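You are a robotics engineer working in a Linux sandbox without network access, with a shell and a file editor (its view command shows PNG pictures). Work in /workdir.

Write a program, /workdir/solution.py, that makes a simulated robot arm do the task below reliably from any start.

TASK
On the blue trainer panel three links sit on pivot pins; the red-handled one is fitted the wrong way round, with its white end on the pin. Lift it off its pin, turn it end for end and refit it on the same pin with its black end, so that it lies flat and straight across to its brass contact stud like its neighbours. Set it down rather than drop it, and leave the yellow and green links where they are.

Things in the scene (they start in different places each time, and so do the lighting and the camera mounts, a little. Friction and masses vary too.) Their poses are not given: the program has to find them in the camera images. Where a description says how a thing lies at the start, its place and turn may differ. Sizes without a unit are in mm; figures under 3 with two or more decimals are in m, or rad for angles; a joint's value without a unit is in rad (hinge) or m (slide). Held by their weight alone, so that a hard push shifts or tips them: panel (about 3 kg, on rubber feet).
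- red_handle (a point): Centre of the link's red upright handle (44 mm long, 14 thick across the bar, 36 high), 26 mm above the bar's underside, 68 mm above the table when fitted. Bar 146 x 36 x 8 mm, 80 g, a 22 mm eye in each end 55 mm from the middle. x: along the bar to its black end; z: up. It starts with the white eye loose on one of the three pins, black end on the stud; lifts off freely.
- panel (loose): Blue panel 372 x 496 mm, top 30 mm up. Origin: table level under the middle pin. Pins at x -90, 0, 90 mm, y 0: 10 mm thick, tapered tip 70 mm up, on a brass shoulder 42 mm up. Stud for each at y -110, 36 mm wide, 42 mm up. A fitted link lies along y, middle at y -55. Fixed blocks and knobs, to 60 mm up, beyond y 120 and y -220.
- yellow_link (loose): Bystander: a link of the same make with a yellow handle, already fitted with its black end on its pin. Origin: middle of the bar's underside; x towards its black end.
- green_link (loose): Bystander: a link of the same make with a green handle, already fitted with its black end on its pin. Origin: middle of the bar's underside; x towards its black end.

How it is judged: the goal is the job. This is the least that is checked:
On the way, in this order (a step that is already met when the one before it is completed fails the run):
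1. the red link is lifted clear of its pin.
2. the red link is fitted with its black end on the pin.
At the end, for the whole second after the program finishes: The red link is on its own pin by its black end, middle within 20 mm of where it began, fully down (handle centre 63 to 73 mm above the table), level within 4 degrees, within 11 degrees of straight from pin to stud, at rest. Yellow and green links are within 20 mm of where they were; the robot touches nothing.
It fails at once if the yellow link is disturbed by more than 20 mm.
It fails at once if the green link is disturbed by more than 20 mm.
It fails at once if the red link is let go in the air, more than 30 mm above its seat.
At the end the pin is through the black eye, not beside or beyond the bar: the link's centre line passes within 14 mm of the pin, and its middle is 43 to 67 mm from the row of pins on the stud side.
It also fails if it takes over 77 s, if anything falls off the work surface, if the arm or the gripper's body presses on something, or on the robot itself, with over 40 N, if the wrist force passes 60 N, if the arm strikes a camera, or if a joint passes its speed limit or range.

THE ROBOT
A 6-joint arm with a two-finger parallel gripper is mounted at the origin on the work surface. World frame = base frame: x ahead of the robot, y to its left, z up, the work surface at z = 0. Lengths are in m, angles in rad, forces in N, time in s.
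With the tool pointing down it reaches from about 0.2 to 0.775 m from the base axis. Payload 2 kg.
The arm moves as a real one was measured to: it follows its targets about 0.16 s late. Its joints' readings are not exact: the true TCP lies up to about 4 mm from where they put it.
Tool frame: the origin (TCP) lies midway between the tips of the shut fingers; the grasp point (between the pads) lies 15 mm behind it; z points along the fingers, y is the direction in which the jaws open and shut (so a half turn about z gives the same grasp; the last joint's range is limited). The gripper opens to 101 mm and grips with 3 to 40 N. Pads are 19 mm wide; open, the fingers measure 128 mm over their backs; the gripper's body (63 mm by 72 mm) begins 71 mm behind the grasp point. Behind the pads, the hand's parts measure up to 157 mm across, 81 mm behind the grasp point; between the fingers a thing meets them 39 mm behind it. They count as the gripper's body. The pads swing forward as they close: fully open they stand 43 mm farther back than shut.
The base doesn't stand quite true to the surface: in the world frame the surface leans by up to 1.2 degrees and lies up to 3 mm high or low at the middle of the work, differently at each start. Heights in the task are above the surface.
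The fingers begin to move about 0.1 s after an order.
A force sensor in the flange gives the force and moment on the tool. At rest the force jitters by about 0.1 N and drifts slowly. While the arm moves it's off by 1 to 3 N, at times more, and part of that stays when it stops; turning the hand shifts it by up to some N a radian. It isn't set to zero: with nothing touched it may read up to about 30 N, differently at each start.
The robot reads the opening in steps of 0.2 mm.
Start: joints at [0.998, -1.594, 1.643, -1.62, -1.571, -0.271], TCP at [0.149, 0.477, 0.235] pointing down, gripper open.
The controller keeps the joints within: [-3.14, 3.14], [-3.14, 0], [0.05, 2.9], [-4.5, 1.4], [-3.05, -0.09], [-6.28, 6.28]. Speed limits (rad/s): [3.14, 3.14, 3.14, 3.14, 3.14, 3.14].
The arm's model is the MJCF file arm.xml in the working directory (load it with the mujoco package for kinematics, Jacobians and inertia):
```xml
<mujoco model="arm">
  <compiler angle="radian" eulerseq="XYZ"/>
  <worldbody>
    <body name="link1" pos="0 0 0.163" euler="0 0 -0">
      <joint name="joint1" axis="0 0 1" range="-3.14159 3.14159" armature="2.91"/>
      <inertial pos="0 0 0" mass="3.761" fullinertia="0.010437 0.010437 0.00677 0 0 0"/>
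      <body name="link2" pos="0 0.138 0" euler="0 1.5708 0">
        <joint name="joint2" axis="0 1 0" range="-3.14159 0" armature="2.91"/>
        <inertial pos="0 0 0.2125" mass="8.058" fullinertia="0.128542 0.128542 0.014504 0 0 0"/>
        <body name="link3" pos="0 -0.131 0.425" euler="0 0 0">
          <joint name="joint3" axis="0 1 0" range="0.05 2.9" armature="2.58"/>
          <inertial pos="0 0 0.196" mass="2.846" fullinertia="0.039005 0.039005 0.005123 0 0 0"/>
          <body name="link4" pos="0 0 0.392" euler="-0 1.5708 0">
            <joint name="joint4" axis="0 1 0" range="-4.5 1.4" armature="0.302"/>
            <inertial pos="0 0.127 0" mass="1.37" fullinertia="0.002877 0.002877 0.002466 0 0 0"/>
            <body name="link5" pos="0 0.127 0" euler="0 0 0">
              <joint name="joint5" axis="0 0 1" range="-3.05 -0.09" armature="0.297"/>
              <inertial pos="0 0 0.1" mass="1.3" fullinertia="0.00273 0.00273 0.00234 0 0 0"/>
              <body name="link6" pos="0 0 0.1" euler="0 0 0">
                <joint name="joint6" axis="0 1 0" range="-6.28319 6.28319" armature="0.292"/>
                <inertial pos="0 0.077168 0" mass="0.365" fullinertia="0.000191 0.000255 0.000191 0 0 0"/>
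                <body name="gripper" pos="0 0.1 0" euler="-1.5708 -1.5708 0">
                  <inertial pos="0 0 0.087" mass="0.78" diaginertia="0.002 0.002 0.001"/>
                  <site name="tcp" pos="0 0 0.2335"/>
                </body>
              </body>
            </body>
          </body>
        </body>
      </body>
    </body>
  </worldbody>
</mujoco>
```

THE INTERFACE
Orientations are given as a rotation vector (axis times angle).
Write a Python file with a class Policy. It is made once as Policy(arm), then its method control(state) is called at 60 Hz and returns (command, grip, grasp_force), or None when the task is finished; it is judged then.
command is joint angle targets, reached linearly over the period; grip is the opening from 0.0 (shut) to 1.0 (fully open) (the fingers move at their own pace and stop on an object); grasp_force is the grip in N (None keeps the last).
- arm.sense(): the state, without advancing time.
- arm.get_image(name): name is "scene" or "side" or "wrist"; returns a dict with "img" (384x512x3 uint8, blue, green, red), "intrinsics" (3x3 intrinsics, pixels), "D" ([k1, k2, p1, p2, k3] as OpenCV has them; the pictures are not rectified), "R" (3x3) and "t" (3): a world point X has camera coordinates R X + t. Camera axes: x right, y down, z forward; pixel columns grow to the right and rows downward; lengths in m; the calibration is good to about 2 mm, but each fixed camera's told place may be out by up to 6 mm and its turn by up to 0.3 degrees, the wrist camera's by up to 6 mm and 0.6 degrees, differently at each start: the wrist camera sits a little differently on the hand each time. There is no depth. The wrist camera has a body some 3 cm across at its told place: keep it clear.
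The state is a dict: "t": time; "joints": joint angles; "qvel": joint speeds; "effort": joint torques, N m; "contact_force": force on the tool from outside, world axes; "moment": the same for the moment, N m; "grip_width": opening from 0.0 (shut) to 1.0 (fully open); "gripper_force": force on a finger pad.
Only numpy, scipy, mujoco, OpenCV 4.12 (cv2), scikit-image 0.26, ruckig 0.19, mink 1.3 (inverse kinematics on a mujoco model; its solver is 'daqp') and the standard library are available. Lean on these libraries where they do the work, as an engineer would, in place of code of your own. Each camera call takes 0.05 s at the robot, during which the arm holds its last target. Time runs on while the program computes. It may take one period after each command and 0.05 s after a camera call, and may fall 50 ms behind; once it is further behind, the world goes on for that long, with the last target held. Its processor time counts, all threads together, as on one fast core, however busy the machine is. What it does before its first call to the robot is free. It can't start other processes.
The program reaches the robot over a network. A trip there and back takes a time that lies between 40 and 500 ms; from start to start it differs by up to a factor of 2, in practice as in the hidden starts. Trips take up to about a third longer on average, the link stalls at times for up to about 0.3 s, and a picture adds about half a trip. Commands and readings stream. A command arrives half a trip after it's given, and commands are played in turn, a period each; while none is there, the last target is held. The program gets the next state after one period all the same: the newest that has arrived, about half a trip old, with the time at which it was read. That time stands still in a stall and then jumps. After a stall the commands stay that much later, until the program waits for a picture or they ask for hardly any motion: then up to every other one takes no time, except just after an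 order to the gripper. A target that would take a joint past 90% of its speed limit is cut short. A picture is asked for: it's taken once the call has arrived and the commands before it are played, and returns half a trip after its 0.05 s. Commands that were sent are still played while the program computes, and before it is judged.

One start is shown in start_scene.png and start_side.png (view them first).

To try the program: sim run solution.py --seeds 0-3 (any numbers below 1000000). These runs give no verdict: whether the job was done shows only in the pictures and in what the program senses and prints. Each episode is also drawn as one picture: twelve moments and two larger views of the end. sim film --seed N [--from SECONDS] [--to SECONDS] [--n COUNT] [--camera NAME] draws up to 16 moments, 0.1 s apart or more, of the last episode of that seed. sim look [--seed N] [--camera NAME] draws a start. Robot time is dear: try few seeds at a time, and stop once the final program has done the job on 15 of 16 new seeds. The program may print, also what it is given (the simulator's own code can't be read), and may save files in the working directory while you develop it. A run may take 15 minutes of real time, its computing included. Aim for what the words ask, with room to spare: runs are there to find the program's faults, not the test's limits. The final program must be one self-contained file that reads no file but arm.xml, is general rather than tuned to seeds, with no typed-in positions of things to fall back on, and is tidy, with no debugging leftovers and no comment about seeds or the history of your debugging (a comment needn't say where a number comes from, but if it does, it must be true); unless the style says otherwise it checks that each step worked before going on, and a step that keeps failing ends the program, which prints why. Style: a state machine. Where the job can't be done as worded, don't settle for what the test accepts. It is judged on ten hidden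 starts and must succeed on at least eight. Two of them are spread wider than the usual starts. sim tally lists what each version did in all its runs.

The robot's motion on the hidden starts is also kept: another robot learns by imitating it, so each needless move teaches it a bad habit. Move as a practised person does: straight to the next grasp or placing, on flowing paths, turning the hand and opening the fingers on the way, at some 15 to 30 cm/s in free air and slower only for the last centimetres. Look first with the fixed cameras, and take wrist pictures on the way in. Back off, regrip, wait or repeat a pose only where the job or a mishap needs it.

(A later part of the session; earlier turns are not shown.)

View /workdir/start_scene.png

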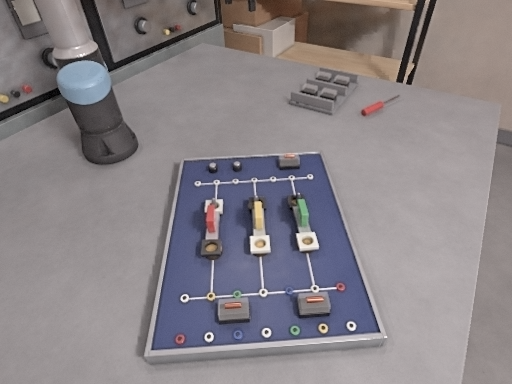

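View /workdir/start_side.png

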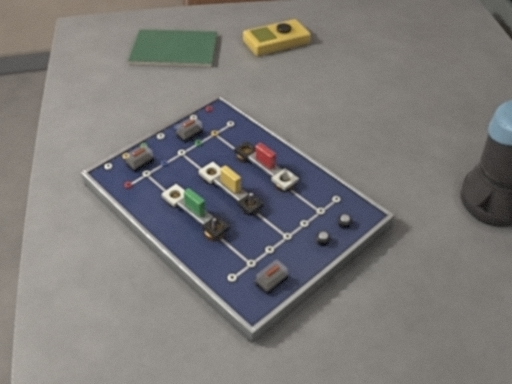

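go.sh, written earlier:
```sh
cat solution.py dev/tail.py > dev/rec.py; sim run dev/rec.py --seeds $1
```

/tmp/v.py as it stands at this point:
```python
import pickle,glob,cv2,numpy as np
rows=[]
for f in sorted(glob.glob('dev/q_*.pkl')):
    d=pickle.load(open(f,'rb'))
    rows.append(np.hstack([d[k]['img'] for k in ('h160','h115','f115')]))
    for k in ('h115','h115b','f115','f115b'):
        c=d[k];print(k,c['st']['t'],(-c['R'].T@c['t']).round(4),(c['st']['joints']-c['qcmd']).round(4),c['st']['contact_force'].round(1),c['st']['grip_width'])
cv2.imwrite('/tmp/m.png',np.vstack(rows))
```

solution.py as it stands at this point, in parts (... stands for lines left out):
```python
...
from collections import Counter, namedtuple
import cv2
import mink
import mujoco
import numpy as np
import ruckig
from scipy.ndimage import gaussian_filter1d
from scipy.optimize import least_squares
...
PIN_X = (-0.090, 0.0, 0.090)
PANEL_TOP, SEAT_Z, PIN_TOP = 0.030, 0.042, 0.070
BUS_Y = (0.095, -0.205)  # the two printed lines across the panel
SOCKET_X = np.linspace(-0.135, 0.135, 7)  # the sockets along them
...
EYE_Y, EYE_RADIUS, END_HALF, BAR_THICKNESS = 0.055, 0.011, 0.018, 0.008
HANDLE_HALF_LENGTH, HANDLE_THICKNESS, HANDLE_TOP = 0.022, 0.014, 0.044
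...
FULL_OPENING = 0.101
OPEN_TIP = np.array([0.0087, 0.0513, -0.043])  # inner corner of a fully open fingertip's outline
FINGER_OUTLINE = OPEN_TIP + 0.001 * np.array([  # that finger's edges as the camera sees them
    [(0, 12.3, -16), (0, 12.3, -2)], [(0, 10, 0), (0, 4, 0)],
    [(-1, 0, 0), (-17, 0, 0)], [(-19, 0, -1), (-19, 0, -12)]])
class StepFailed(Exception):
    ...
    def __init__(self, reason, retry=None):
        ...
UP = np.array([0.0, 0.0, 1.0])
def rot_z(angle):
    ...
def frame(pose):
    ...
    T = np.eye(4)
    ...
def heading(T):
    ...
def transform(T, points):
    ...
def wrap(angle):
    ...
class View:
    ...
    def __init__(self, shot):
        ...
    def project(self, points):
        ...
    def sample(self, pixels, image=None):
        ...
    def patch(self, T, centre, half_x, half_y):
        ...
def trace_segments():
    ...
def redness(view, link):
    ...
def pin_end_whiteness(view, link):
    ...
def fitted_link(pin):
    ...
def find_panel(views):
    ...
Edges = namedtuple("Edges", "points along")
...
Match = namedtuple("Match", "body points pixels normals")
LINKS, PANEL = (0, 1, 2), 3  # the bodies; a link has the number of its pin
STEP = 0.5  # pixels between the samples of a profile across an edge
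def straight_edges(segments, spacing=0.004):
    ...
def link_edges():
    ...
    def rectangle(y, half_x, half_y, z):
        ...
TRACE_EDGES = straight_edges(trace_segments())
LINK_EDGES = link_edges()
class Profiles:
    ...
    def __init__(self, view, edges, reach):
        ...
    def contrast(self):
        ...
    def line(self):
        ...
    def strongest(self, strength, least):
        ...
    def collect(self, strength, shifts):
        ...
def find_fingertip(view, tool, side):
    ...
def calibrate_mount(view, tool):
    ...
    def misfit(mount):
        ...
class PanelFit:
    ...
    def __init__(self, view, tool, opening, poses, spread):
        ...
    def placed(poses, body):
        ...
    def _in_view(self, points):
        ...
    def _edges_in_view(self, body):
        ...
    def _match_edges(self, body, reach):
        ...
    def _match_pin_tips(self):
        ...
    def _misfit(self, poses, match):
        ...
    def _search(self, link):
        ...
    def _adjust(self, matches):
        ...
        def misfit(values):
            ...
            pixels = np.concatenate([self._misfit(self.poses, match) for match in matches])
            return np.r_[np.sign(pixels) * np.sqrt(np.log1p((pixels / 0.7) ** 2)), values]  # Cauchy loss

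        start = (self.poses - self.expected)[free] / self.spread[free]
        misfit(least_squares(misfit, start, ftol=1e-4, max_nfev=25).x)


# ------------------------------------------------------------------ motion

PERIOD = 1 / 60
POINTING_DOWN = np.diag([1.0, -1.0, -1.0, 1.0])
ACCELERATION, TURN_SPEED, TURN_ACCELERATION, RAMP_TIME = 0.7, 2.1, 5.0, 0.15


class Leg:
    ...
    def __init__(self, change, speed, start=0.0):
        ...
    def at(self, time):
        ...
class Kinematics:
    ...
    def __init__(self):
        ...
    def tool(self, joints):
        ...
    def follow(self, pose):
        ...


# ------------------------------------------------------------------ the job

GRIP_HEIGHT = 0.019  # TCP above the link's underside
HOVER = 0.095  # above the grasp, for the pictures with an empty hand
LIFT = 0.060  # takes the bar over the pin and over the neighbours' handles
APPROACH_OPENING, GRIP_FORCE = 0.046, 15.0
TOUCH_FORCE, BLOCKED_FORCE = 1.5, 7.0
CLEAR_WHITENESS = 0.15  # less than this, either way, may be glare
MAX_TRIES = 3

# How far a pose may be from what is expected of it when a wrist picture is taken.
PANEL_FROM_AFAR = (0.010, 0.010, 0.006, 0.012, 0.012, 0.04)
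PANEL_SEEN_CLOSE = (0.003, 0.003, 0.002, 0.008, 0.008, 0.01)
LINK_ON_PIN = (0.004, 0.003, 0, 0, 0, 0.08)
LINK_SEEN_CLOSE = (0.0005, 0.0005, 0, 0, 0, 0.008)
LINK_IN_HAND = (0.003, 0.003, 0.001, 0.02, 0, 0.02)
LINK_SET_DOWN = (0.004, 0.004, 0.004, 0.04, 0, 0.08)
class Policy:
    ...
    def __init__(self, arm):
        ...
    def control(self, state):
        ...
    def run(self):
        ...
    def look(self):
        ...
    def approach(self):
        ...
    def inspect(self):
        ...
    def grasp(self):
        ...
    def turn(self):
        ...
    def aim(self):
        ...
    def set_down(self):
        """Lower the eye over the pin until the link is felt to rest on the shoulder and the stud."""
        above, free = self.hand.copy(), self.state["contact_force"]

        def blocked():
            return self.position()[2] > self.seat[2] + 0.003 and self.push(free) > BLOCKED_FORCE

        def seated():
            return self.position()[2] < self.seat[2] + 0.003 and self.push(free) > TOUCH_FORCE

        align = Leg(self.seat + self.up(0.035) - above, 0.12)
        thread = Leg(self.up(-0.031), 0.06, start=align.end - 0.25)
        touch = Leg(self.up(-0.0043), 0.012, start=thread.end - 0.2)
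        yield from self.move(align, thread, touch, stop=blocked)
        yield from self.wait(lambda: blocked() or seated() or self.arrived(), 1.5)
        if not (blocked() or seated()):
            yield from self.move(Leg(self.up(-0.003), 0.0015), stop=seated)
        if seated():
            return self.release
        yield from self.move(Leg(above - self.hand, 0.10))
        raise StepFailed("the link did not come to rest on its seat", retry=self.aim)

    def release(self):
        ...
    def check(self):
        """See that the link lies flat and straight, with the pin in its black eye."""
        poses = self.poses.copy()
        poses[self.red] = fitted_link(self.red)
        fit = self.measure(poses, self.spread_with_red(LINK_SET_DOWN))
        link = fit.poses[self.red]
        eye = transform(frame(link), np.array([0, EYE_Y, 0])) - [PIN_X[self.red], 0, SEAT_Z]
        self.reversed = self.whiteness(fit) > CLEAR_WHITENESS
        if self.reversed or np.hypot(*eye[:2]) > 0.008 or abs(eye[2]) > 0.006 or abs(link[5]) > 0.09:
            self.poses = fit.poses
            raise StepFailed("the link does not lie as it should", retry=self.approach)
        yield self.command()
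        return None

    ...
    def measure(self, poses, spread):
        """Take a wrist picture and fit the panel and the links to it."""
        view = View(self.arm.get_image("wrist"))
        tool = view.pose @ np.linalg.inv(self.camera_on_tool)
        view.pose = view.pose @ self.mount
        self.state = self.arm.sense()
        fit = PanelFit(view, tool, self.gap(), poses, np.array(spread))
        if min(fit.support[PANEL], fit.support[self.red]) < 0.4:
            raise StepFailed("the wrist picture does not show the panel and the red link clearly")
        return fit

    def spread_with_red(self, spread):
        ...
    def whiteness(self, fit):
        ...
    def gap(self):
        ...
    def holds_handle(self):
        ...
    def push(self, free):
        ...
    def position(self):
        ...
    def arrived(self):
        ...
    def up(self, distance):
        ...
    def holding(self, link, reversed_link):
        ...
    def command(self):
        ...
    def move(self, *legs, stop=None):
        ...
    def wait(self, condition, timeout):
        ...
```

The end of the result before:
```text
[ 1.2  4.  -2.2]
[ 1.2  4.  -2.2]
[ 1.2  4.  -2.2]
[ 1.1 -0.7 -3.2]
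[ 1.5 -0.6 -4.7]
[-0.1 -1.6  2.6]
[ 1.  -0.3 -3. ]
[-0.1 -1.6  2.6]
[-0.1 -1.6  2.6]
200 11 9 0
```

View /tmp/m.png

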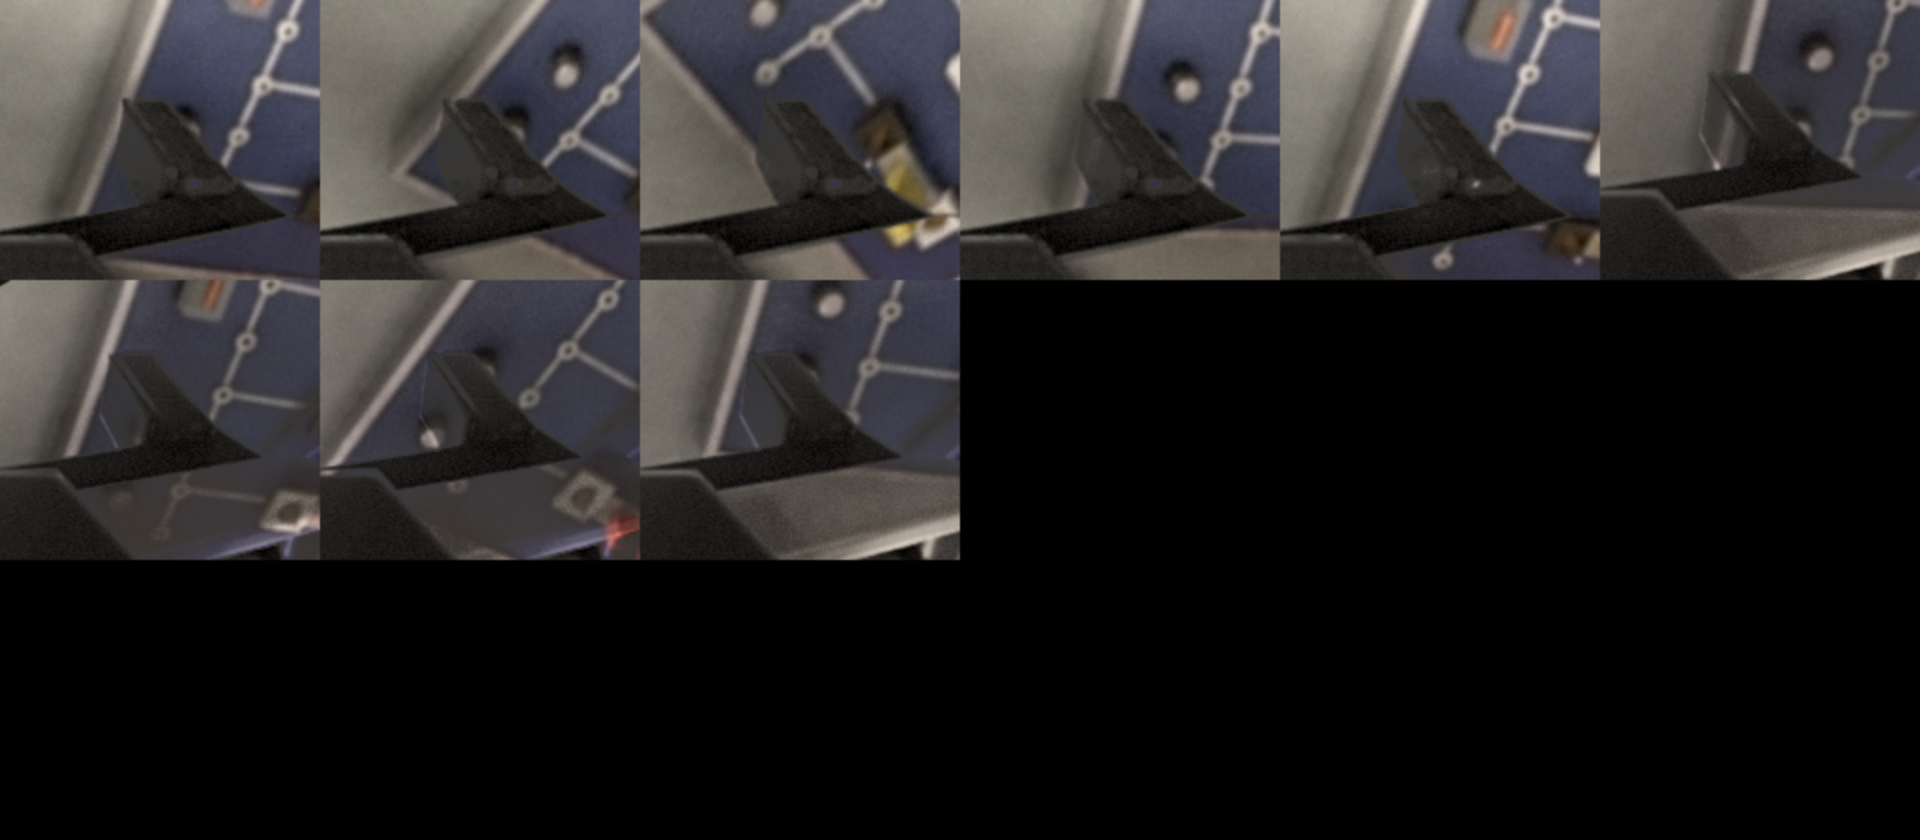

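```bash
cd /workdir; sh dev/go.sh 2-7
```

```text
seed 2: ran (16.62 s, 0.53 s of it while the program computed)
  peaks (forces smoothed over 0.04 s; joint_speed as a share of its limit): {'wrist_N': 5.79, 'joint_speed': 0.66}
  printed:
    t=5.4 panel [596.2, 64.8, 4.4, 0.3, -0.3, 35.0] red [-1.3, 0.6, 0.0, 0.0, 0.0, -2.1] sup [0.97, 0.8, 0.85, 1.0] wh 0.45
    t=10.7 panel [595.5, 67.3, 4.6, 0.3, -0.5, 35.2] red [-0.3, -3.7, 59.6, -1.7, 0.0, -1.7] sup [0.92, 0.88, 0.88, 0.78] wh -0.32
    t=14.8 panel [595.8, 66.8, 4.2, 0.4, -0.5, 35.1] red [-0.2, 0.3, -2.2, -1.7, 0.0, -0.2] sup [0.89, 0.85, 0.88, 1.0] wh -0.45
    The red link is refitted with its black end on the pin.
    id 1799217505327 pin 1 mount [-0.2 -4.7 -1.3]
seed 3: ran (14.91 s, 0.56 s of it while the program computed)
  peaks (forces smoothed over 0.04 s; joint_speed as a share of its limit): {'wrist_N': 3.97, 'joint_speed': 0.66}
  printed:
    t=4.6 panel [505.1, -18.8, 0.4, 0.3, -1.2, 47.1] red [-0.5, 0.6, 0.0, 0.0, 0.0, -1.6] sup [0.9, 0.95, 0.81, 1.0] wh 0.41
    t=9.5 panel [504.9, -20.0, -0.2, -0.7, -1.1, 47.2] red [0.7, -0.5, 61.1, 0.1, 0.0, -0.9] sup [0.87, 0.88, 0.89, 0.82] wh -0.39
    t=13.1 panel [505.1, -20.2, 0.2, -0.5, -1.3, 47.1] red [-0.6, -0.1, 0.5, -0.8, 0.0, -1.2] sup [0.9, 0.81, 0.78, 0.97] wh -0.43
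    The red link is refitted with its black end on the pin.
    id 1799217505361 pin 2 mount [ 0.5 -0.8  2.8]
seed 4: ran (15.67 s, 0.34 s of it while the program computed)
  peaks (forces smoothed over 0.04 s; joint_speed as a share of its limit): {'wrist_N': 4.95, 'joint_speed': 0.66}
  printed:
    t=4.9 panel [595.6, 92.9, 4.3, -0.1, 0.3, 34.8] red [0.6, -0.4, 0.0, 0.0, 0.0, -1.5] sup [0.76, 0.72, 0.8, 1.0] wh 0.35
    t=10.1 panel [595.8, 90.8, 3.1, -0.5, -0.2, 34.7] red [1.3, 0.8, 60.4, 0.3, 0.0, -1.7] sup [0.9, 0.79, 0.82, 0.85] wh -0.28
    t=13.9 panel [595.7, 90.6, 3.6, -0.6, 0.2, 34.8] red [-0.5, 0.2, 0.6, -0.6, 0.0, -0.1] sup [0.81, 0.78, 0.78, 0.99] wh -0.45
    The red link is refitted with its black end on the pin.
    id 1799217505449 pin 0 mount [ 0.1  1.6 -2.6]
seed 5: ran (16.5 s, 0.33 s of it while the program computed)
  peaks (forces smoothed over 0.04 s; joint_speed as a share of its limit): {'wrist_N': 7.23, 'joint_speed': 0.66}
  printed:
    t=5.2 panel [512.0, 17.5, 2.5, 0.5, 0.1, 39.5] red [-2.1, 1.8, 0.0, 0.0, 0.0, -2.2] sup [0.98, 0.86, 0.82, 0.94] wh 0.47
    t=10.6 panel [512.1, 18.0, 1.9, 0.4, -0.3, 39.6] red [0.4, -1.2, 58.8, -0.7, 0.0, -1.5] sup [0.79, 0.94, 0.81, 0.84] wh -0.14
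    t=14.7 panel [512.0, 17.9, 2.0, 0.4, -0.3, 39.6] red [-0.4, 0.3, 0.8, -0.6, 0.0, -0.8] sup [0.83, 0.94, 0.75, 0.98] wh -0.46
    The red link is refitted with its black end on the pin.
    id 1799217505366 pin 1 mount [-0.9  3.8 -0.1]
seed 6: ran (15.45 s, 0.32 s of it while the program computed)
  peaks (forces smoothed over 0.04 s; joint_speed as a share of its limit): {'wrist_N': 5.82, 'joint_speed': 0.66}
  printed:
    t=4.8 panel [513.5, 39.7, 5.2, 0.2, 0.4, 42.0] red [1.0, -1.7, 0.0, 0.0, 0.0, -0.8] sup [0.93, 0.93, 0.82, 1.0] wh 0.41
    t=9.9 panel [512.7, 39.1, 5.1, -0.1, 0.2, 42.0] red [1.0, -0.8, 59.6, -0.3, 0.0, -1.6] sup [0.8, 0.92, 0.81, 0.79] wh -0.40
    t=13.7 panel [512.8, 38.7, 5.2, -0.2, 0.4, 42.0] red [-0.4, 0.3, -0.2, -1.3, 0.0, -0.4] sup [0.85, 0.86, 0.84, 0.98] wh -0.48
    The red link is refitted with its black end on the pin.
    id 1799217554007 pin 1 mount [-1.3 -2.1  5.2]
seed 7: ran (13.84 s, 0.39 s of it while the program computed)
  peaks (forces smoothed over 0.04 s; joint_speed as a share of its limit): {'wrist_N': 4.47, 'joint_speed': 0.66}
  printed:
    t=4.0 panel [530.0, 219.4, 8.8, 1.0, -0.5, 38.8] red [-1.3, -0.2, 0.0, 0.0, 0.0, 1.4] sup [0.91, 1.0, 0.72, 1.0] wh 0.43
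    t=8.8 panel [530.9, 218.3, 7.4, 0.2, -0.8, 38.8] red [-0.7, -0.2, 60.8, 0.2, 0.0, -1.5] sup [0.9, 0.75, 0.92, 0.93] wh -0.31
    t=12.2 panel [531.2, 218.1, 7.9, 0.5, -0.9, 38.7] red [0.6, 0.1, 0.5, -0.9, 0.0, 0.1] sup [0.88, 0.91, 0.88, 0.99] wh -0.46
    The red link is refitted with its black end on the pin.
    id 1799217558539 pin 2 mount [ 1.9 -1.5  2.2]
seed 2 drawn, picture: /workdir/pics/film_20_2.png
seed 3 drawn, picture: /workdir/pics/film_20_3.png
seed 4 drawn, picture: /workdir/pics/film_20_4.png
seed 5 drawn, picture: /workdir/pics/film_20_5.png
seed 6 drawn, picture: /workdir/pics/film_20_6.png
seed 7 drawn, picture: /workdir/pics/film_20_7.png
6 run
```

```bash
cd /workdir; python - <<'E'
s=open('solution.py').read()
s=s.replace("or abs(eye[2]) > 0.006 or","or eye[2] > 0.008 or")
open('solution.py','w').write(s)
E
cat > dev/t5.py <<'E'
import sys;sys.path.insert(0,'.')
from solution import *
import pickle,glob
np.set_printoptions(precision=1,suppress=True,linewidth=200);rng=np.random.default_rng(1)
for f in sorted(glob.glob('dev/r_*.pkl')):
    d=pickle.load(open(f,'rb'));r=d['fits'][0];v=View(d['shots'][r['shot']][1]);v.pose=r['cam'];ref=PanelFit.placed(r['out'],r['red'])[:3,3];e=[]
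    print('coarse err',((r['poses'][3]-r['out'][3])*[1e3,1e3,1e3,57,57,57])[[0,1,2,5]],end=' ')
    for k in range(12):
        p=r['poses'].copy();p[3,[0,1,5]]=r['out'][3,[0,1,5]]+rng.uniform(-1,1,3)*[.012,.012,.05]
        F=PanelFit(v,r['tool'],r['gap'],p,r['spread']);e.append(np.linalg.norm(F.placed(F.poses,r['red'])[:3,3]-ref)*1e3)
        if e[-1]>2: print('\n   bad',(p[3]-r['out'][3])[[0,1,5]]*[1e3,1e3,57],e[-1],np.round(F.support,2).tolist(),r['red'])
    print(np.array(e))
E
OMP_NUM_THREADS=1 python dev/t5.py
cat solution.py dev/tail.py > dev/inj.py; cat >> dev/inj.py <<'E'
_Q=Policy
class Policy(_Q):
    n=0
    def aim(s):
        nxt=yield from super().aim(); s.n+=1
        if s.n==1: s.seat[:3]+=frame(s.poses[3])[:3,0]*.014
        if s.n==2: s.seat[5]+=.1; s.seat[:3]+=frame(s.poses[3])[:3,0]*.0055
        return nxt
E
sim run dev/inj.py --seeds 3
```

```text
coarse err [-1.4 -0.1 -0.5  1.1] [0.  0.  0.  0.  0.  0.  0.1 0.1 0.  0.  0.  0. ]
coarse err [-3.8  1.4 -3.8 -0.4] [0.2 0.2 0.2 0.2 0.2 0.1 0.1 0.2 0.1 0.1 0.2 0.2]
coarse err [ 4.3  8.2 -4.4  0. ] [0.  0.1 0.  0.  0.  0.  0.  0.  0.1 0.  0.  0. ]
coarse err [-1.6 -4.  -0.4  0.4] [0.  0.1 0.  0.  0.  0.  0.  0.  0.  0.1 0.  0. ]
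coarse err [ 0.6  0.6 -2.5  0.5] 
   bad [-7.2 11.7  1.5] 8.028536092415969 [0.48, 0.62, 0.39, 0.44] 1
[0.1 0.2 0.2 0.2 0.  0.2 0.  0.  8.  0.1 0.  0. ]
coarse err [-3.1  4.2 -4.3  0.2] [0.1 0.  0.1 0.1 0.1 0.1 0.  0.1 0.1 0.1 0.1 0.1]
coarse err [-2.7  0.9 -5.2  0.5] [0.1 0.1 0.  0.  0.  0.  0.  0.  0.  0.  0.  0. ]
coarse err [ 0.5  0.2 -8.8 -1.3] [0.  0.  0.  0.  0.1 0.  0.  0.  0.  0.  0.  0. ]
seed 3: ran (25.2 s, 0.81 s of it while the program computed)
  peaks (forces smoothed over 0.04 s; joint_speed as a share of its limit): {'wrist_N': 41.96, 'joint_speed': 0.66}
  printed:
    t=4.5 panel [505.1, -18.8, 0.5, 0.3, -1.2, 47.1] red [-0.5, 0.6, 0.0, 0.0, 0.0, -1.6] sup [0.9, 0.95, 0.82, 1.0] wh 0.41
    t=9.5 panel [504.9, -20.0, -0.2, -0.7, -1.1, 47.2] red [-0.1, -0.6, 61.2, 0.0, 0.0, -1.6] sup [0.87, 0.88, 0.9, 0.82] wh -0.36
    'set_down' failed: the link did not come to rest on its seat. Trying again.
    t=12.2 panel [504.8, -19.8, 0.2, -0.5, -1.2, 47.1] red [1.1, 1.6, 61.6, 1.6, 0.0, -1.5] sup [0.81, 0.8, 0.57, 0.84] wh -0.26
    t=15.6 panel [505.2, -20.0, 0.4, -0.4, -1.3, 47.1] red [2.0, 1.7, 0.3, -0.4, 0.0, 8.5] sup [0.93, 0.88, 0.92, 0.99] wh -0.44
    'check' failed: the link does not lie as it should. Trying again.
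    t=16.5 panel [505.3, -20.2, -0.0, -0.5, -1.3, 47.1] red [2.0, 1.8, 0.3, -0.4, 0.0, 8.6] sup [0.9, 0.83, 0.86, 0.99] wh -0.44
    t=20.0 panel [504.9, -20.1, -0.5, -0.9, -1.1, 47.2] red [-0.3, -0.0, 61.1, -0.6, 0.0, 1.1] sup [0.88, 0.85, 0.85, 0.82] wh -0.28
    t=23.5 panel [505.2, -20.3, -0.1, -0.6, -1.3, 47.1] red [0.3, -0.1, 0.0, -1.2, 0.0, 0.1] sup [0.9, 0.91, 0.82, 0.97] wh -0.44
    The red link is refitted with its black end on the pin.
    id 1799217688011 pin 2 mount [ 0.5 -0.8  2.8]
seed 3 drawn, picture: /workdir/pics/film_21_3.png
1 run
```

```bash
cd /workdir; python - <<'E'
s=open('solution.py').read()
def rep(a,b):
    global s
    assert s.count(a)==1,a
    s=s.replace(a,b)
rep("0.046, 15.0","0.046, 10.0")
rep("thread = Leg(self.up(-0.031), 0.06,","thread = Leg(self.up(-0.031), 0.05,")
rep('''        fit = PanelFit(view, tool, self.gap(), poses, np.array(spread))
        if min(fit.support[PANEL], fit.support[self.red]) < 0.4:''','''        fit = best_fit(view, tool, self.gap(), poses, np.array(spread))
        if min(fit.support[PANEL], fit.support[self.red]) < 0.5:''')
rep('''# ------------------------------------------------------------------ motion
''','''def best_fit(view, tool, opening, poses, spread):
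    """A PanelFit; a poor one is tried again from further along the traces, where the picture says least."""
    fits = []
    for shift in (0.0, 0.008, -0.008):
        start = poses.copy()
        start[PANEL, :3] += shift * frame(poses[PANEL])[:3, 1]
        fits.append(PanelFit(view, tool, opening, start, spread))
        if min(fits[-1].support) > 0.65:
            break
    return max(fits, key=lambda fit: sum(fit.support))


# ------------------------------------------------------------------ motion
''')
open('solution.py','w').write(s)
E
sed -i 's/F=PanelFit(/F=best_fit(/' dev/t5.py; OMP_NUM_THREADS=1 python dev/t5.py; python -m pyflakes solution.py; awk 'length>120' solution.py; sed -n '/^# -* the job/,$p' solution.py
```

```text
coarse err [-1.4 -0.1 -0.5  1.1] [0.  0.  0.  0.  0.  0.  0.1 0.1 0.  0.  0.  0. ]
coarse err [-3.8  1.4 -3.8 -0.4] [0.2 0.2 0.2 0.2 0.2 0.1 0.1 0.2 0.1 0.1 0.2 0.2]
coarse err [ 4.3  8.2 -4.4  0. ] [0.  0.1 0.  0.  0.  0.  0.  0.  0.1 0.  0.  0. ]
coarse err [-1.6 -4.  -0.4  0.4] [0.  0.1 0.  0.  0.  0.  0.  0.  0.  0.1 0.  0. ]
coarse err [ 0.6  0.6 -2.5  0.5] [0.1 0.2 0.2 0.2 0.  0.2 0.  0.  0.1 0.1 0.  0. ]
coarse err [-3.1  4.2 -4.3  0.2] [0.1 0.  0.1 0.1 0.1 0.1 0.  0.1 0.1 0.1 0.1 0.1]
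coarse err [-2.7  0.9 -5.2  0.5] [0.1 0.1 0.  0.  0.  0.  0.  0.  0.  0.  0.  0. ]
coarse err [ 0.5  0.2 -8.8 -1.3] [0.  0.  0.  0.  0.1 0.  0.  0.  0.  0.  0.  0. ]
coarse err [-1.6 -4.  -0.5  0.4] [0. 0. 0. 0. 0. 0. 0. 0. 0. 0. 0. 0.]
# ------------------------------------------------------------------ the job

GRIP_HEIGHT = 0.019  # TCP above the link's underside
HOVER = 0.095  # above the grasp, for the pictures with an empty hand
LIFT = 0.060  # takes the bar over the pin and over the neighbours' handles
APPROACH_OPENING, GRIP_FORCE = 0.046, 10.0
TOUCH_FORCE, BLOCKED_FORCE = 1.5, 7.0
CLEAR_WHITENESS = 0.15  # less than this, either way, may be glare
MAX_TRIES = 3

# How far a pose may be from what is expected of it when a wrist picture is taken.
PANEL_FROM_AFAR = (0.010, 0.010, 0.006, 0.012, 0.012, 0.04)
PANEL_SEEN_CLOSE = (0.003, 0.003, 0.002, 0.008, 0.008, 0.01)
LINK_ON_PIN = (0.004, 0.003, 0, 0, 0, 0.08)
LINK_SEEN_CLOSE = (0.0005, 0.0005, 0, 0, 0, 0.008)
LINK_IN_HAND = (0.003, 0.003, 0.001, 0.02, 0, 0.02)
LINK_SET_DOWN = (0.004, 0.004, 0.004, 0.04, 0, 0.08)


class Policy:
    """State machine: look, approach, inspect, grasp, turn, aim, set_down, release, check.

    Each state is a generator that yields one command a period and returns the next state.
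    """

    def __init__(self, arm):
        self.arm = arm
        self.kinematics = Kinematics()
        self.state = None
        self.hand = None  # commanded pose
        self.opening = FULL_OPENING  # commanded gap between the pads
        self.camera_on_tool = self.mount = None  # the wrist camera's told place, and its correction
        self.poses = self.red = None  # the links and the panel, as in PanelFit; the red link's pin
        self.reversed = True  # whether the red link lies with its white end at the pin
        self.seat = None  # the hand's pose that puts the held link on its seat
        self.machine = self.run()

    def control(self, state):
        self.state = state
        return next(self.machine, None)

    def run(self):
        failures = Counter()
        step = self.look
        while step:
            try:
                step = yield from step()
            except StepFailed as failure:
                name = step.__name__
                failures[name] += 1
                if failures[name] == MAX_TRIES:
                    print(f"Giving up, '{name}' failed {MAX_TRIES} times: {failure}.")
                    return
                print(f"'{name}' failed: {failure}. Trying again.")
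                step = failure.retry or step
        print("The red link is refitted with its black end on the pin.")

    # States

    def look(self):
        """Find the panel with the fixed cameras, and calibrate the wrist camera's mount."""
        joints = self.state["joints"]
        tool = self.kinematics.tool(joints)
        self.kinematics.commanded.update(joints)
        self.hand = np.r_[tool[:3, 3], 0, 0, heading(tool)]
        scene, side, wrist = (View(self.arm.get_image(name)) for name in ("scene", "side", "wrist"))
        panel, self.red = find_panel([scene, side])
        self.poses = np.array([fitted_link(link) for link in LINKS] + [panel])
        self.camera_on_tool = np.linalg.inv(tool) @ wrist.pose
        self.mount = calibrate_mount(wrist, tool)
        yield self.command()
        return self.approach

    def approach(self):
        """Go over the red handle, turning the hand and narrowing the fingers on the way."""
        self.opening = APPROACH_OPENING
        goal = self.holding(self.poses[self.red], self.reversed) + self.up(HOVER)
        yield from self.move(Leg(goal - self.hand, 0.30))
        return self.inspect

    def inspect(self):
        """Measure the panel and the links from close by."""
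        fit = self.measure(self.poses, [LINK_ON_PIN] * 3 + [PANEL_FROM_AFAR])
        if self.reversed and self.whiteness(fit) < -CLEAR_WHITENESS:
            raise StepFailed("the red link's white end is not at the pin")
        self.poses = fit.poses
        yield self.command()
        return self.grasp

    def grasp(self):
        """Come down over the handle and close on it."""
        hover = self.hand.copy()
        goal = self.holding(self.poses[self.red], self.reversed)
        fast = Leg(goal + self.up(0.022) - hover, 0.20)
        slow = Leg(self.up(-0.022), 0.07, start=fast.end - 0.25)
        free = self.state["contact_force"]
        if (yield from self.move(fast, slow, stop=lambda: self.push(free) > BLOCKED_FORCE)):
            self.opening = 0.0
            yield from self.wait(lambda: self.state["gripper_force"] > 0.7 * GRIP_FORCE, 3.0)
            if self.holds_handle():
                return self.turn
        self.opening = APPROACH_OPENING
        yield from self.wait(lambda: self.gap() > 0.030, 2.0)
        yield from self.move(Leg(hover - self.hand, 0.15))
        raise StepFailed("the fingers did not get hold of the handle", retry=self.inspect)

    def turn(self):
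        """Lift the link off its pin and swing its black end round over the pin."""
        swing = self.holding(fitted_link(self.red), False) - self.hand
        lift = Leg(self.up(LIFT), 0.15)
        yield from self.move(lift, Leg(swing, 0.15, start=lift.end - 0.25))
        if not self.holds_handle():
            self.opening = APPROACH_OPENING
            raise StepFailed("the handle slipped out of the fingers", retry=self.approach)
        self.reversed = False
        return self.aim

    def aim(self):
        """Measure the held link against the pin, and work out where the hand must go to seat it."""
        poses = self.poses.copy()
        poses[self.red] = fitted_link(self.red) + [0, 0, LIFT, 0, 0, 0]
        fit = self.measure(poses, self.spread_with_red(LINK_IN_HAND))
        x, y, _, _, _, yaw = fitted_link(self.red) - fit.poses[self.red]

        # The arm trails its targets, so the error counts from where the hand was in the picture.
        self.seat = self.hand + self.up(-LIFT)
        self.seat[:2] += fit.tool[:2, 3] - self.hand[:2] + frame(self.poses[PANEL])[:2, :2] @ [x, y]
        self.seat[5] += wrap(heading(fit.tool) - self.hand[5]) + yaw
        yield self.command()
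        return self.set_down

    def set_down(self):
        """Lower the eye over the pin until the link is felt to rest on the shoulder and the stud."""
        above, free = self.hand.copy(), self.state["contact_force"]

        def blocked():
            return self.position()[2] > self.seat[2] + 0.003 and self.push(free) > BLOCKED_FORCE

        def seated():
            return self.position()[2] < self.seat[2] + 0.003 and self.push(free) > TOUCH_FORCE

        align = Leg(self.seat + self.up(0.035) - above, 0.12)
        thread = Leg(self.up(-0.031), 0.05, start=align.end - 0.25)
        touch = Leg(self.up(-0.0043), 0.012, start=thread.end - 0.2)
        yield from self.move(align, thread, touch, stop=blocked)
        yield from self.wait(lambda: blocked() or seated() or self.arrived(), 1.5)
        if not (blocked() or seated()):
            yield from self.move(Leg(self.up(-0.003), 0.0015), stop=seated)
        if seated():
            return self.release
        yield from self.move(Leg(above - self.hand, 0.10))
        raise StepFailed("the link did not come to rest on its seat", retry=self.aim)

    def release(self):
        """Let go and draw the hand up."""
        self.opening = APPROACH_OPENING
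        if not (yield from self.wait(lambda: self.gap() > HANDLE_THICKNESS + 0.004, 2.0)):
            raise StepFailed("the fingers do not open")
        yield from self.move(Leg(self.up(HOVER), 0.20))
        return self.check

    def check(self):
        """See that the link lies flat and straight, with the pin in its black eye."""
        poses = self.poses.copy()
        poses[self.red] = fitted_link(self.red)
        fit = self.measure(poses, self.spread_with_red(LINK_SET_DOWN))
        link = fit.poses[self.red]
        eye = transform(frame(link), np.array([0, EYE_Y, 0])) - [PIN_X[self.red], 0, SEAT_Z]
        self.reversed = self.whiteness(fit) > CLEAR_WHITENESS
        if self.reversed or np.hypot(*eye[:2]) > 0.008 or eye[2] > 0.008 or abs(link[5]) > 0.09:
            self.poses = fit.poses
            raise StepFailed("the link does not lie as it should", retry=self.approach)
        yield self.command()
        return None

    # Sensing

    def measure(self, poses, spread):
        """Take a wrist picture and fit the panel and the links to it."""
        view = View(self.arm.get_image("wrist"))
        tool = view.pose @ np.linalg.inv(self.camera_on_tool)
        view.pose = view.pose @ self.mount
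        self.state = self.arm.sense()
        fit = best_fit(view, tool, self.gap(), poses, np.array(spread))
        if min(fit.support[PANEL], fit.support[self.red]) < 0.5:
            raise StepFailed("the wrist picture does not show the panel and the red link clearly")
        return fit

    def spread_with_red(self, spread):
        return [spread if link == self.red else LINK_SEEN_CLOSE for link in LINKS] + [PANEL_SEEN_CLOSE]

    def whiteness(self, fit):
        return pin_end_whiteness(fit.view, fit.placed(fit.poses, self.red))

    def gap(self):
        return self.state["grip_width"] * FULL_OPENING

    def holds_handle(self):
        return abs(self.gap() - HANDLE_THICKNESS) < 0.004

    def push(self, free):
        """Upward force on the hand, beyond the reading `free` taken when it touched nothing."""
        return self.state["contact_force"][2] - free[2]

    def position(self):
        return self.kinematics.tool(self.state["joints"])[:3, 3]

    def arrived(self):
        return np.linalg.norm(self.position() - self.hand[:3]) < 0.0001

    # Moving

    def up(self, distance):
        """Change of pose along the panel's normal."""
        return np.r_[distance * frame(self.poses[PANEL])[:3, 2], 0, 0, 0]

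    def holding(self, link, reversed_link):
        """The hand's pose on the handle of a link so placed, with the camera over the black end."""
        panel = self.poses[PANEL]
        position = transform(frame(panel) @ frame(link), np.array([0, 0, GRIP_HEIGHT]))
        turn = wrap(panel[5] + link[5] + (-np.pi / 2 if reversed_link else np.pi / 2) - self.hand[5])
        if abs(turn) > 2.8:  # about as far either way round: unwind the last joint, which turns against yaw
            turn = np.sign(self.kinematics.commanded.q[5]) * np.pi + wrap(turn - np.pi)
        return np.r_[position, panel[3:5], self.hand[5] + turn]

    def command(self):
        return self.kinematics.follow(self.hand), self.opening / FULL_OPENING, GRIP_FORCE

    def move(self, *legs, stop=None):
        """Play the legs together; returns False if `stop` ended the move early."""
        origin = self.hand.copy()
        for time in np.arange(PERIOD, max(leg.end for leg in legs) + PERIOD, PERIOD):
            if stop and stop():
                return False
            self.hand = origin + sum(leg.at(time) for leg in legs)
            yield self.command()
        return True

    def wait(self, condition, timeout):
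        """Hold still until the condition is met; returns whether it was."""
        for _ in range(round(timeout / PERIOD)):
            if condition():
                return True
            yield self.command()
        return False
```

```bash
cd /workdir; sim run solution.py --seeds 100-107
```

```text
seed 100: ran (15.45 s, 0.42 s of it while the program computed)
  peaks (forces smoothed over 0.04 s; joint_speed as a share of its limit): {'wrist_N': 4.96, 'joint_speed': 0.66}
  printed:
    The red link is refitted with its black end on the pin.
seed 101: ran (16.53 s, 0.38 s of it while the program computed)
  peaks (forces smoothed over 0.04 s; joint_speed as a share of its limit): {'wrist_N': 4.15, 'joint_speed': 0.66}
  printed:
    The red link is refitted with its black end on the pin.
seed 102: ran (17.17 s, 0.34 s of it while the program computed)
  peaks (forces smoothed over 0.04 s; joint_speed as a share of its limit): {'wrist_N': 4.69, 'joint_speed': 0.66}
  printed:
    The red link is refitted with its black end on the pin.
seed 103: ran (15.47 s, 0.52 s of it while the program computed)
  peaks (forces smoothed over 0.04 s; joint_speed as a share of its limit): {'wrist_N': 6.18, 'joint_speed': 0.66}
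  printed:
    The red link is refitted with its black end on the pin.
seed 104: ran (15.1 s, 0.36 s of it while the program computed)
  peaks (forces smoothed over 0.04 s; joint_speed as a share of its limit): {'wrist_N': 6.15, 'joint_speed': 0.66}
  printed:
    The red link is refitted with its black end on the pin.
seed 105: ran (14.32 s, 0.39 s of it while the program computed)
  peaks (forces smoothed over 0.04 s; joint_speed as a share of its limit): {'wrist_N': 4.44, 'joint_speed': 0.66}
  printed:
    The red link is refitted with its black end on the pin.
seed 106: ran (15.58 s, 0.36 s of it while the program computed)
  peaks (forces smoothed over 0.04 s; joint_speed as a share of its limit): {'wrist_N': 4.16, 'joint_speed': 0.66}
  printed:
    The red link is refitted with its black end on the pin.
seed 107: ran (17.0 s, 0.37 s of it while the program computed)
  peaks (forces smoothed over 0.04 s; joint_speed as a share of its limit): {'wrist_N': 5.42, 'joint_speed': 0.66}
  printed:
    The red link is refitted with its black end on the pin.
seed 100 drawn, picture: /workdir/pics/film_29_100.png
seed 101 drawn, picture: /workdir/pics/film_29_101.png
seed 102 drawn, picture: /workdir/pics/film_29_102.png
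seed 103 drawn, picture: /workdir/pics/film_29_103.png
seed 104 drawn, picture: /workdir/pics/film_29_104.png
seed 105 drawn, picture: /workdir/pics/film_29_105.png
seed 106 drawn, picture: /workdir/pics/film_29_106.png
seed 107 drawn, picture: /workdir/pics/film_29_107.png
8 run
```

```bash
cd /workdir; sim run solution.py --seeds 108-115 | grep -v drawn; python - <<'E'
import cv2,glob,numpy as np
ims=[]
for s in range(100,116):
    im=cv2.imread(glob.glob(f'pics/film_*_{s}.png')[0])[675:1035,60:540].copy();cv2.putText(im,str(s),(5,350),0,.8,(0,255,255),2);ims.append(im)
cv2.imwrite('/tmp/m.png',np.vstack([np.hstack(ims[i:i+4]) for i in range(0,16,4)]))
E
sim tally; sim film --seed 102 --from 6.5 --to 15 --n 16 --camera side
```

View /tmp/m.png

```text
seed 108: ran (14.86 s, 0.41 s of it while the program computed)
  peaks (forces smoothed over 0.04 s; joint_speed as a share of its limit): {'wrist_N': 5.11, 'joint_speed': 0.66}
  printed:
    The red link is refitted with its black end on the pin.
seed 109: ran (14.6 s, 0.38 s of it while the program computed)
  peaks (forces smoothed over 0.04 s; joint_speed as a share of its limit): {'wrist_N': 5.03, 'joint_speed': 0.66}
  printed:
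    The red link is refitted with its black end on the pin.
seed 110: ran (15.82 s, 0.48 s of it while the program computed)
  peaks (forces smoothed over 0.04 s; joint_speed as a share of its limit): {'wrist_N': 4.94, 'joint_speed': 0.66}
  printed:
    The red link is refitted with its black end on the pin.
seed 111: ran (15.29 s, 0.39 s of it while the program computed)
  peaks (forces smoothed over 0.04 s; joint_speed as a share of its limit): {'wrist_N': 3.9, 'joint_speed': 0.66}
  printed:
    The red link is refitted with its black end on the pin.
seed 112: ran (14.52 s, 0.28 s of it while the program computed)
  peaks (forces smoothed over 0.04 s; joint_speed as a share of its limit): {'wrist_N': 4.0, 'joint_speed': 0.66}
  printed:
    The red link is refitted with its black end on the pin.
seed 113: ran (15.31 s, 0.4 s of it while the program computed)
  peaks (forces smoothed over 0.04 s; joint_speed as a share of its limit): {'wrist_N': 4.96, 'joint_speed': 0.66}
  printed:
    The red link is refitted with its black end on the pin.
seed 114: ran (16.58 s, 0.51 s of it while the program computed)
  peaks (forces smoothed over 0.04 s; joint_speed as a share of its limit): {'wrist_N': 3.69, 'joint_speed': 0.66}
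  printed:
    The red link is refitted with its black end on the pin.
seed 115: ran (14.82 s, 0.41 s of it while the program computed)
  peaks (forces smoothed over 0.04 s; joint_speed as a share of its limit): {'wrist_N': 3.89, 'joint_speed': 0.66}
  printed:
    The red link is refitted with its black end on the pin.
8 run
version 1, dev/probe.py: 8 runs, on seeds 0-7; peak wrist force 0 N, highest fall 0 mm
version 2, dev/probe2.py: 4 runs, on seeds 0-1,5,7; peak wrist force 1 N, highest fall 0 mm
version 3, dev/rec.py: 2 runs, on seeds 0-1; peak wrist force 8 N, highest fall 0 mm
version 4, dev/rec.py: 6 runs, on seeds 2-7; peak wrist force 7 N, highest fall 0 mm
version 5, dev/inj.py: 1 runs, on seeds 3; peak wrist force 42 N, highest fall 2 mm
version 6, solution.py as it stands: 16 runs, on seeds 100-115; peak wrist force 6 N, highest fall 0 mm
picture: /workdir/pics/part_0_102.png
```

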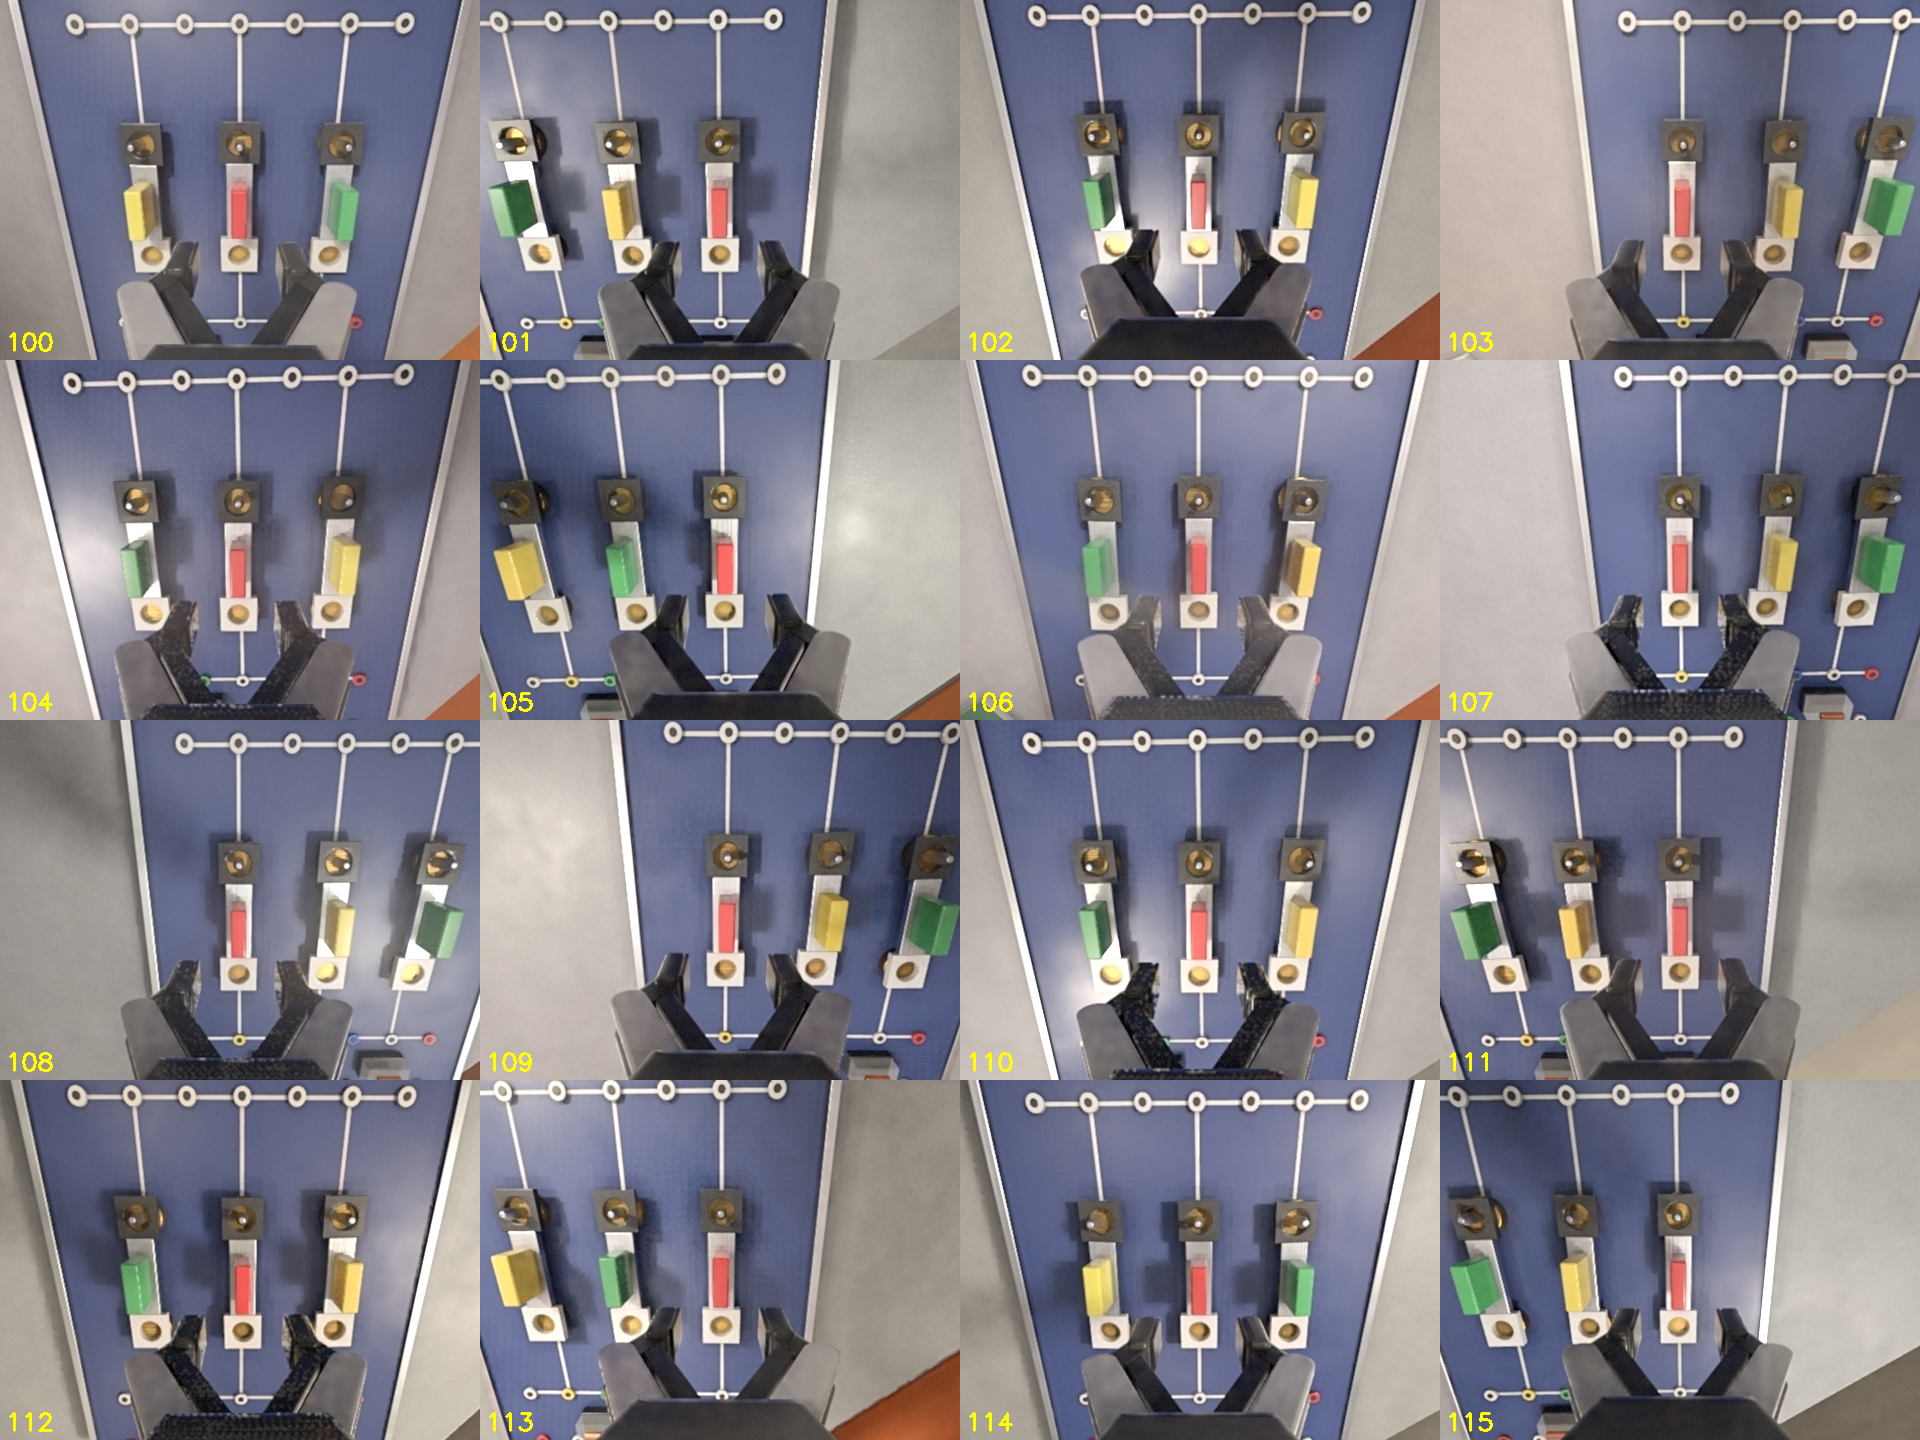

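View /workdir/pics/part_0_102.png

```bash
cd /workdir; sed -n 1,60p solution.py; grep -n -i "seed\|debug\|pickle\|open(" solution.py; wc -l solution.py
```

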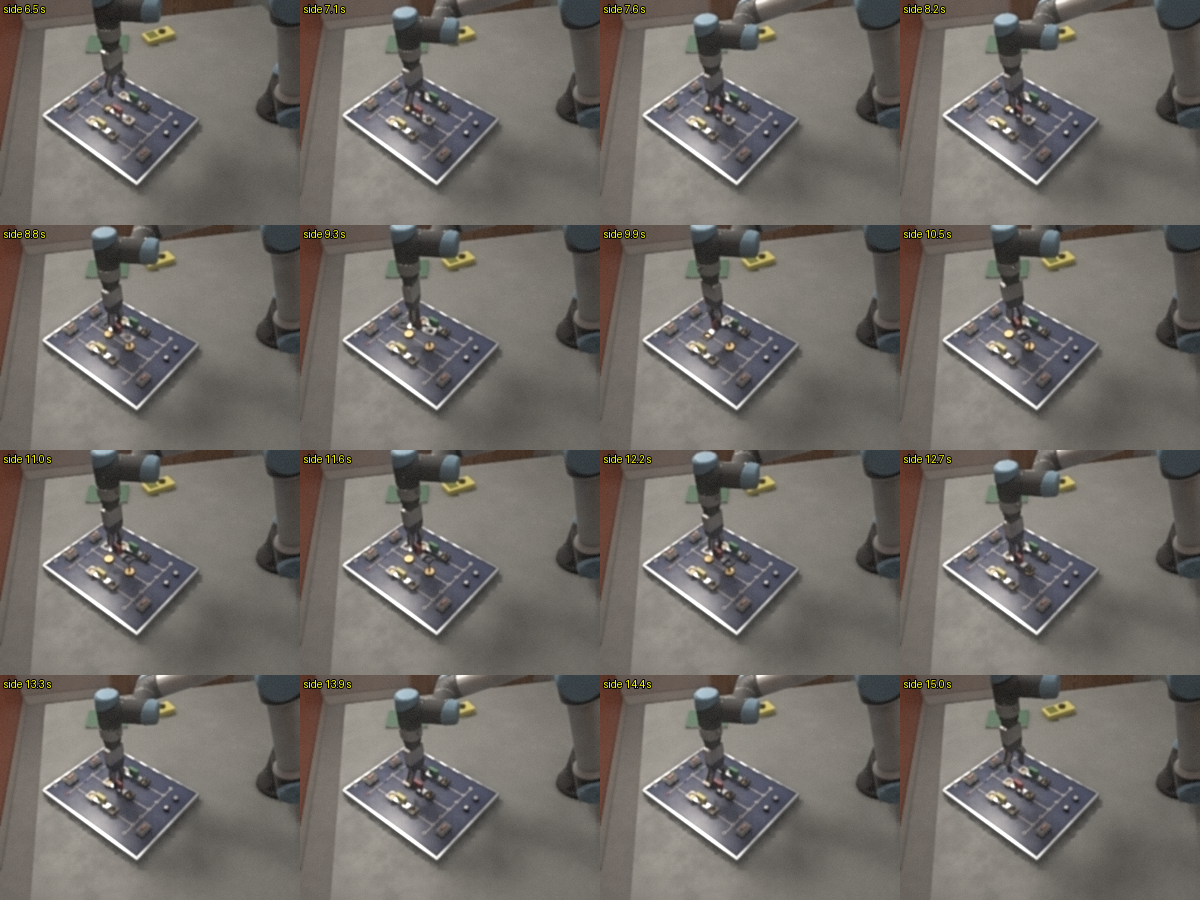

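```text
"""Turn the red link of the trainer panel end for end on its pin.

The fixed cameras find the panel by its printed traces and tell which link is red. The wrist
camera, its mount corrected from where it sees the fingertips, measures the link before the grasp,
the black eye against the pin before setting down, and the result. Lengths in m, angles in rad.
"""
from collections import Counter, namedtuple

import cv2
import mink
import mujoco
import numpy as np
import ruckig
from scipy.ndimage import gaussian_filter1d
from scipy.optimize import least_squares

cv2.setNumThreads(1)

# Panel frame: origin at table level under the middle pin, studs towards -y.
PIN_X = (-0.090, 0.0, 0.090)
PANEL_TOP, SEAT_Z, PIN_TOP = 0.030, 0.042, 0.070
BUS_Y = (0.095, -0.205)  # the two printed lines across the panel
SOCKET_X = np.linspace(-0.135, 0.135, 7)  # the sockets along them

# Link frame: origin in the middle of the underside, y towards the end at the pin.
EYE_Y, EYE_RADIUS, END_HALF, BAR_THICKNESS = 0.055, 0.011, 0.018, 0.008
HANDLE_HALF_LENGTH, HANDLE_THICKNESS, HANDLE_TOP = 0.022, 0.014, 0.044

# Hand, in the tool frame; the wrist camera is on the +x side.
FULL_OPENING = 0.101
OPEN_TIP = np.array([0.0087, 0.0513, -0.043])  # inner corner of a fully open fingertip's outline
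FINGER_OUTLINE = OPEN_TIP + 0.001 * np.array([  # that finger's edges as the camera sees them
    [(0, 12.3, -16), (0, 12.3, -2)], [(0, 10, 0), (0, 4, 0)],
    [(-1, 0, 0), (-17, 0, 0)], [(-19, 0, -1), (-19, 0, -12)]])


class StepFailed(Exception):
    """A step did not work; the state machine goes on with `retry`, or else repeats the step."""

    def __init__(self, reason, retry=None):
        super().__init__(reason)
        self.retry = retry


# ------------------------------------------------------------------ geometry

UP = np.array([0.0, 0.0, 1.0])


def rot_z(angle):
    c, s = np.cos(angle), np.sin(angle)
    return np.array([[c, -s, 0.0], [s, c, 0.0], [0.0, 0.0, 1.0]])


def frame(pose):
    """4x4 transform of a pose (x, y, z, lean about x, lean about y, yaw)."""
    T = np.eye(4)
    T[:3, :3] = cv2.Rodrigues(np.array([pose[3], pose[4], 0.0]))[0] @ rot_z(pose[5])
    T[:3, 3] = pose[:3]
    return T
696 solution.py
```

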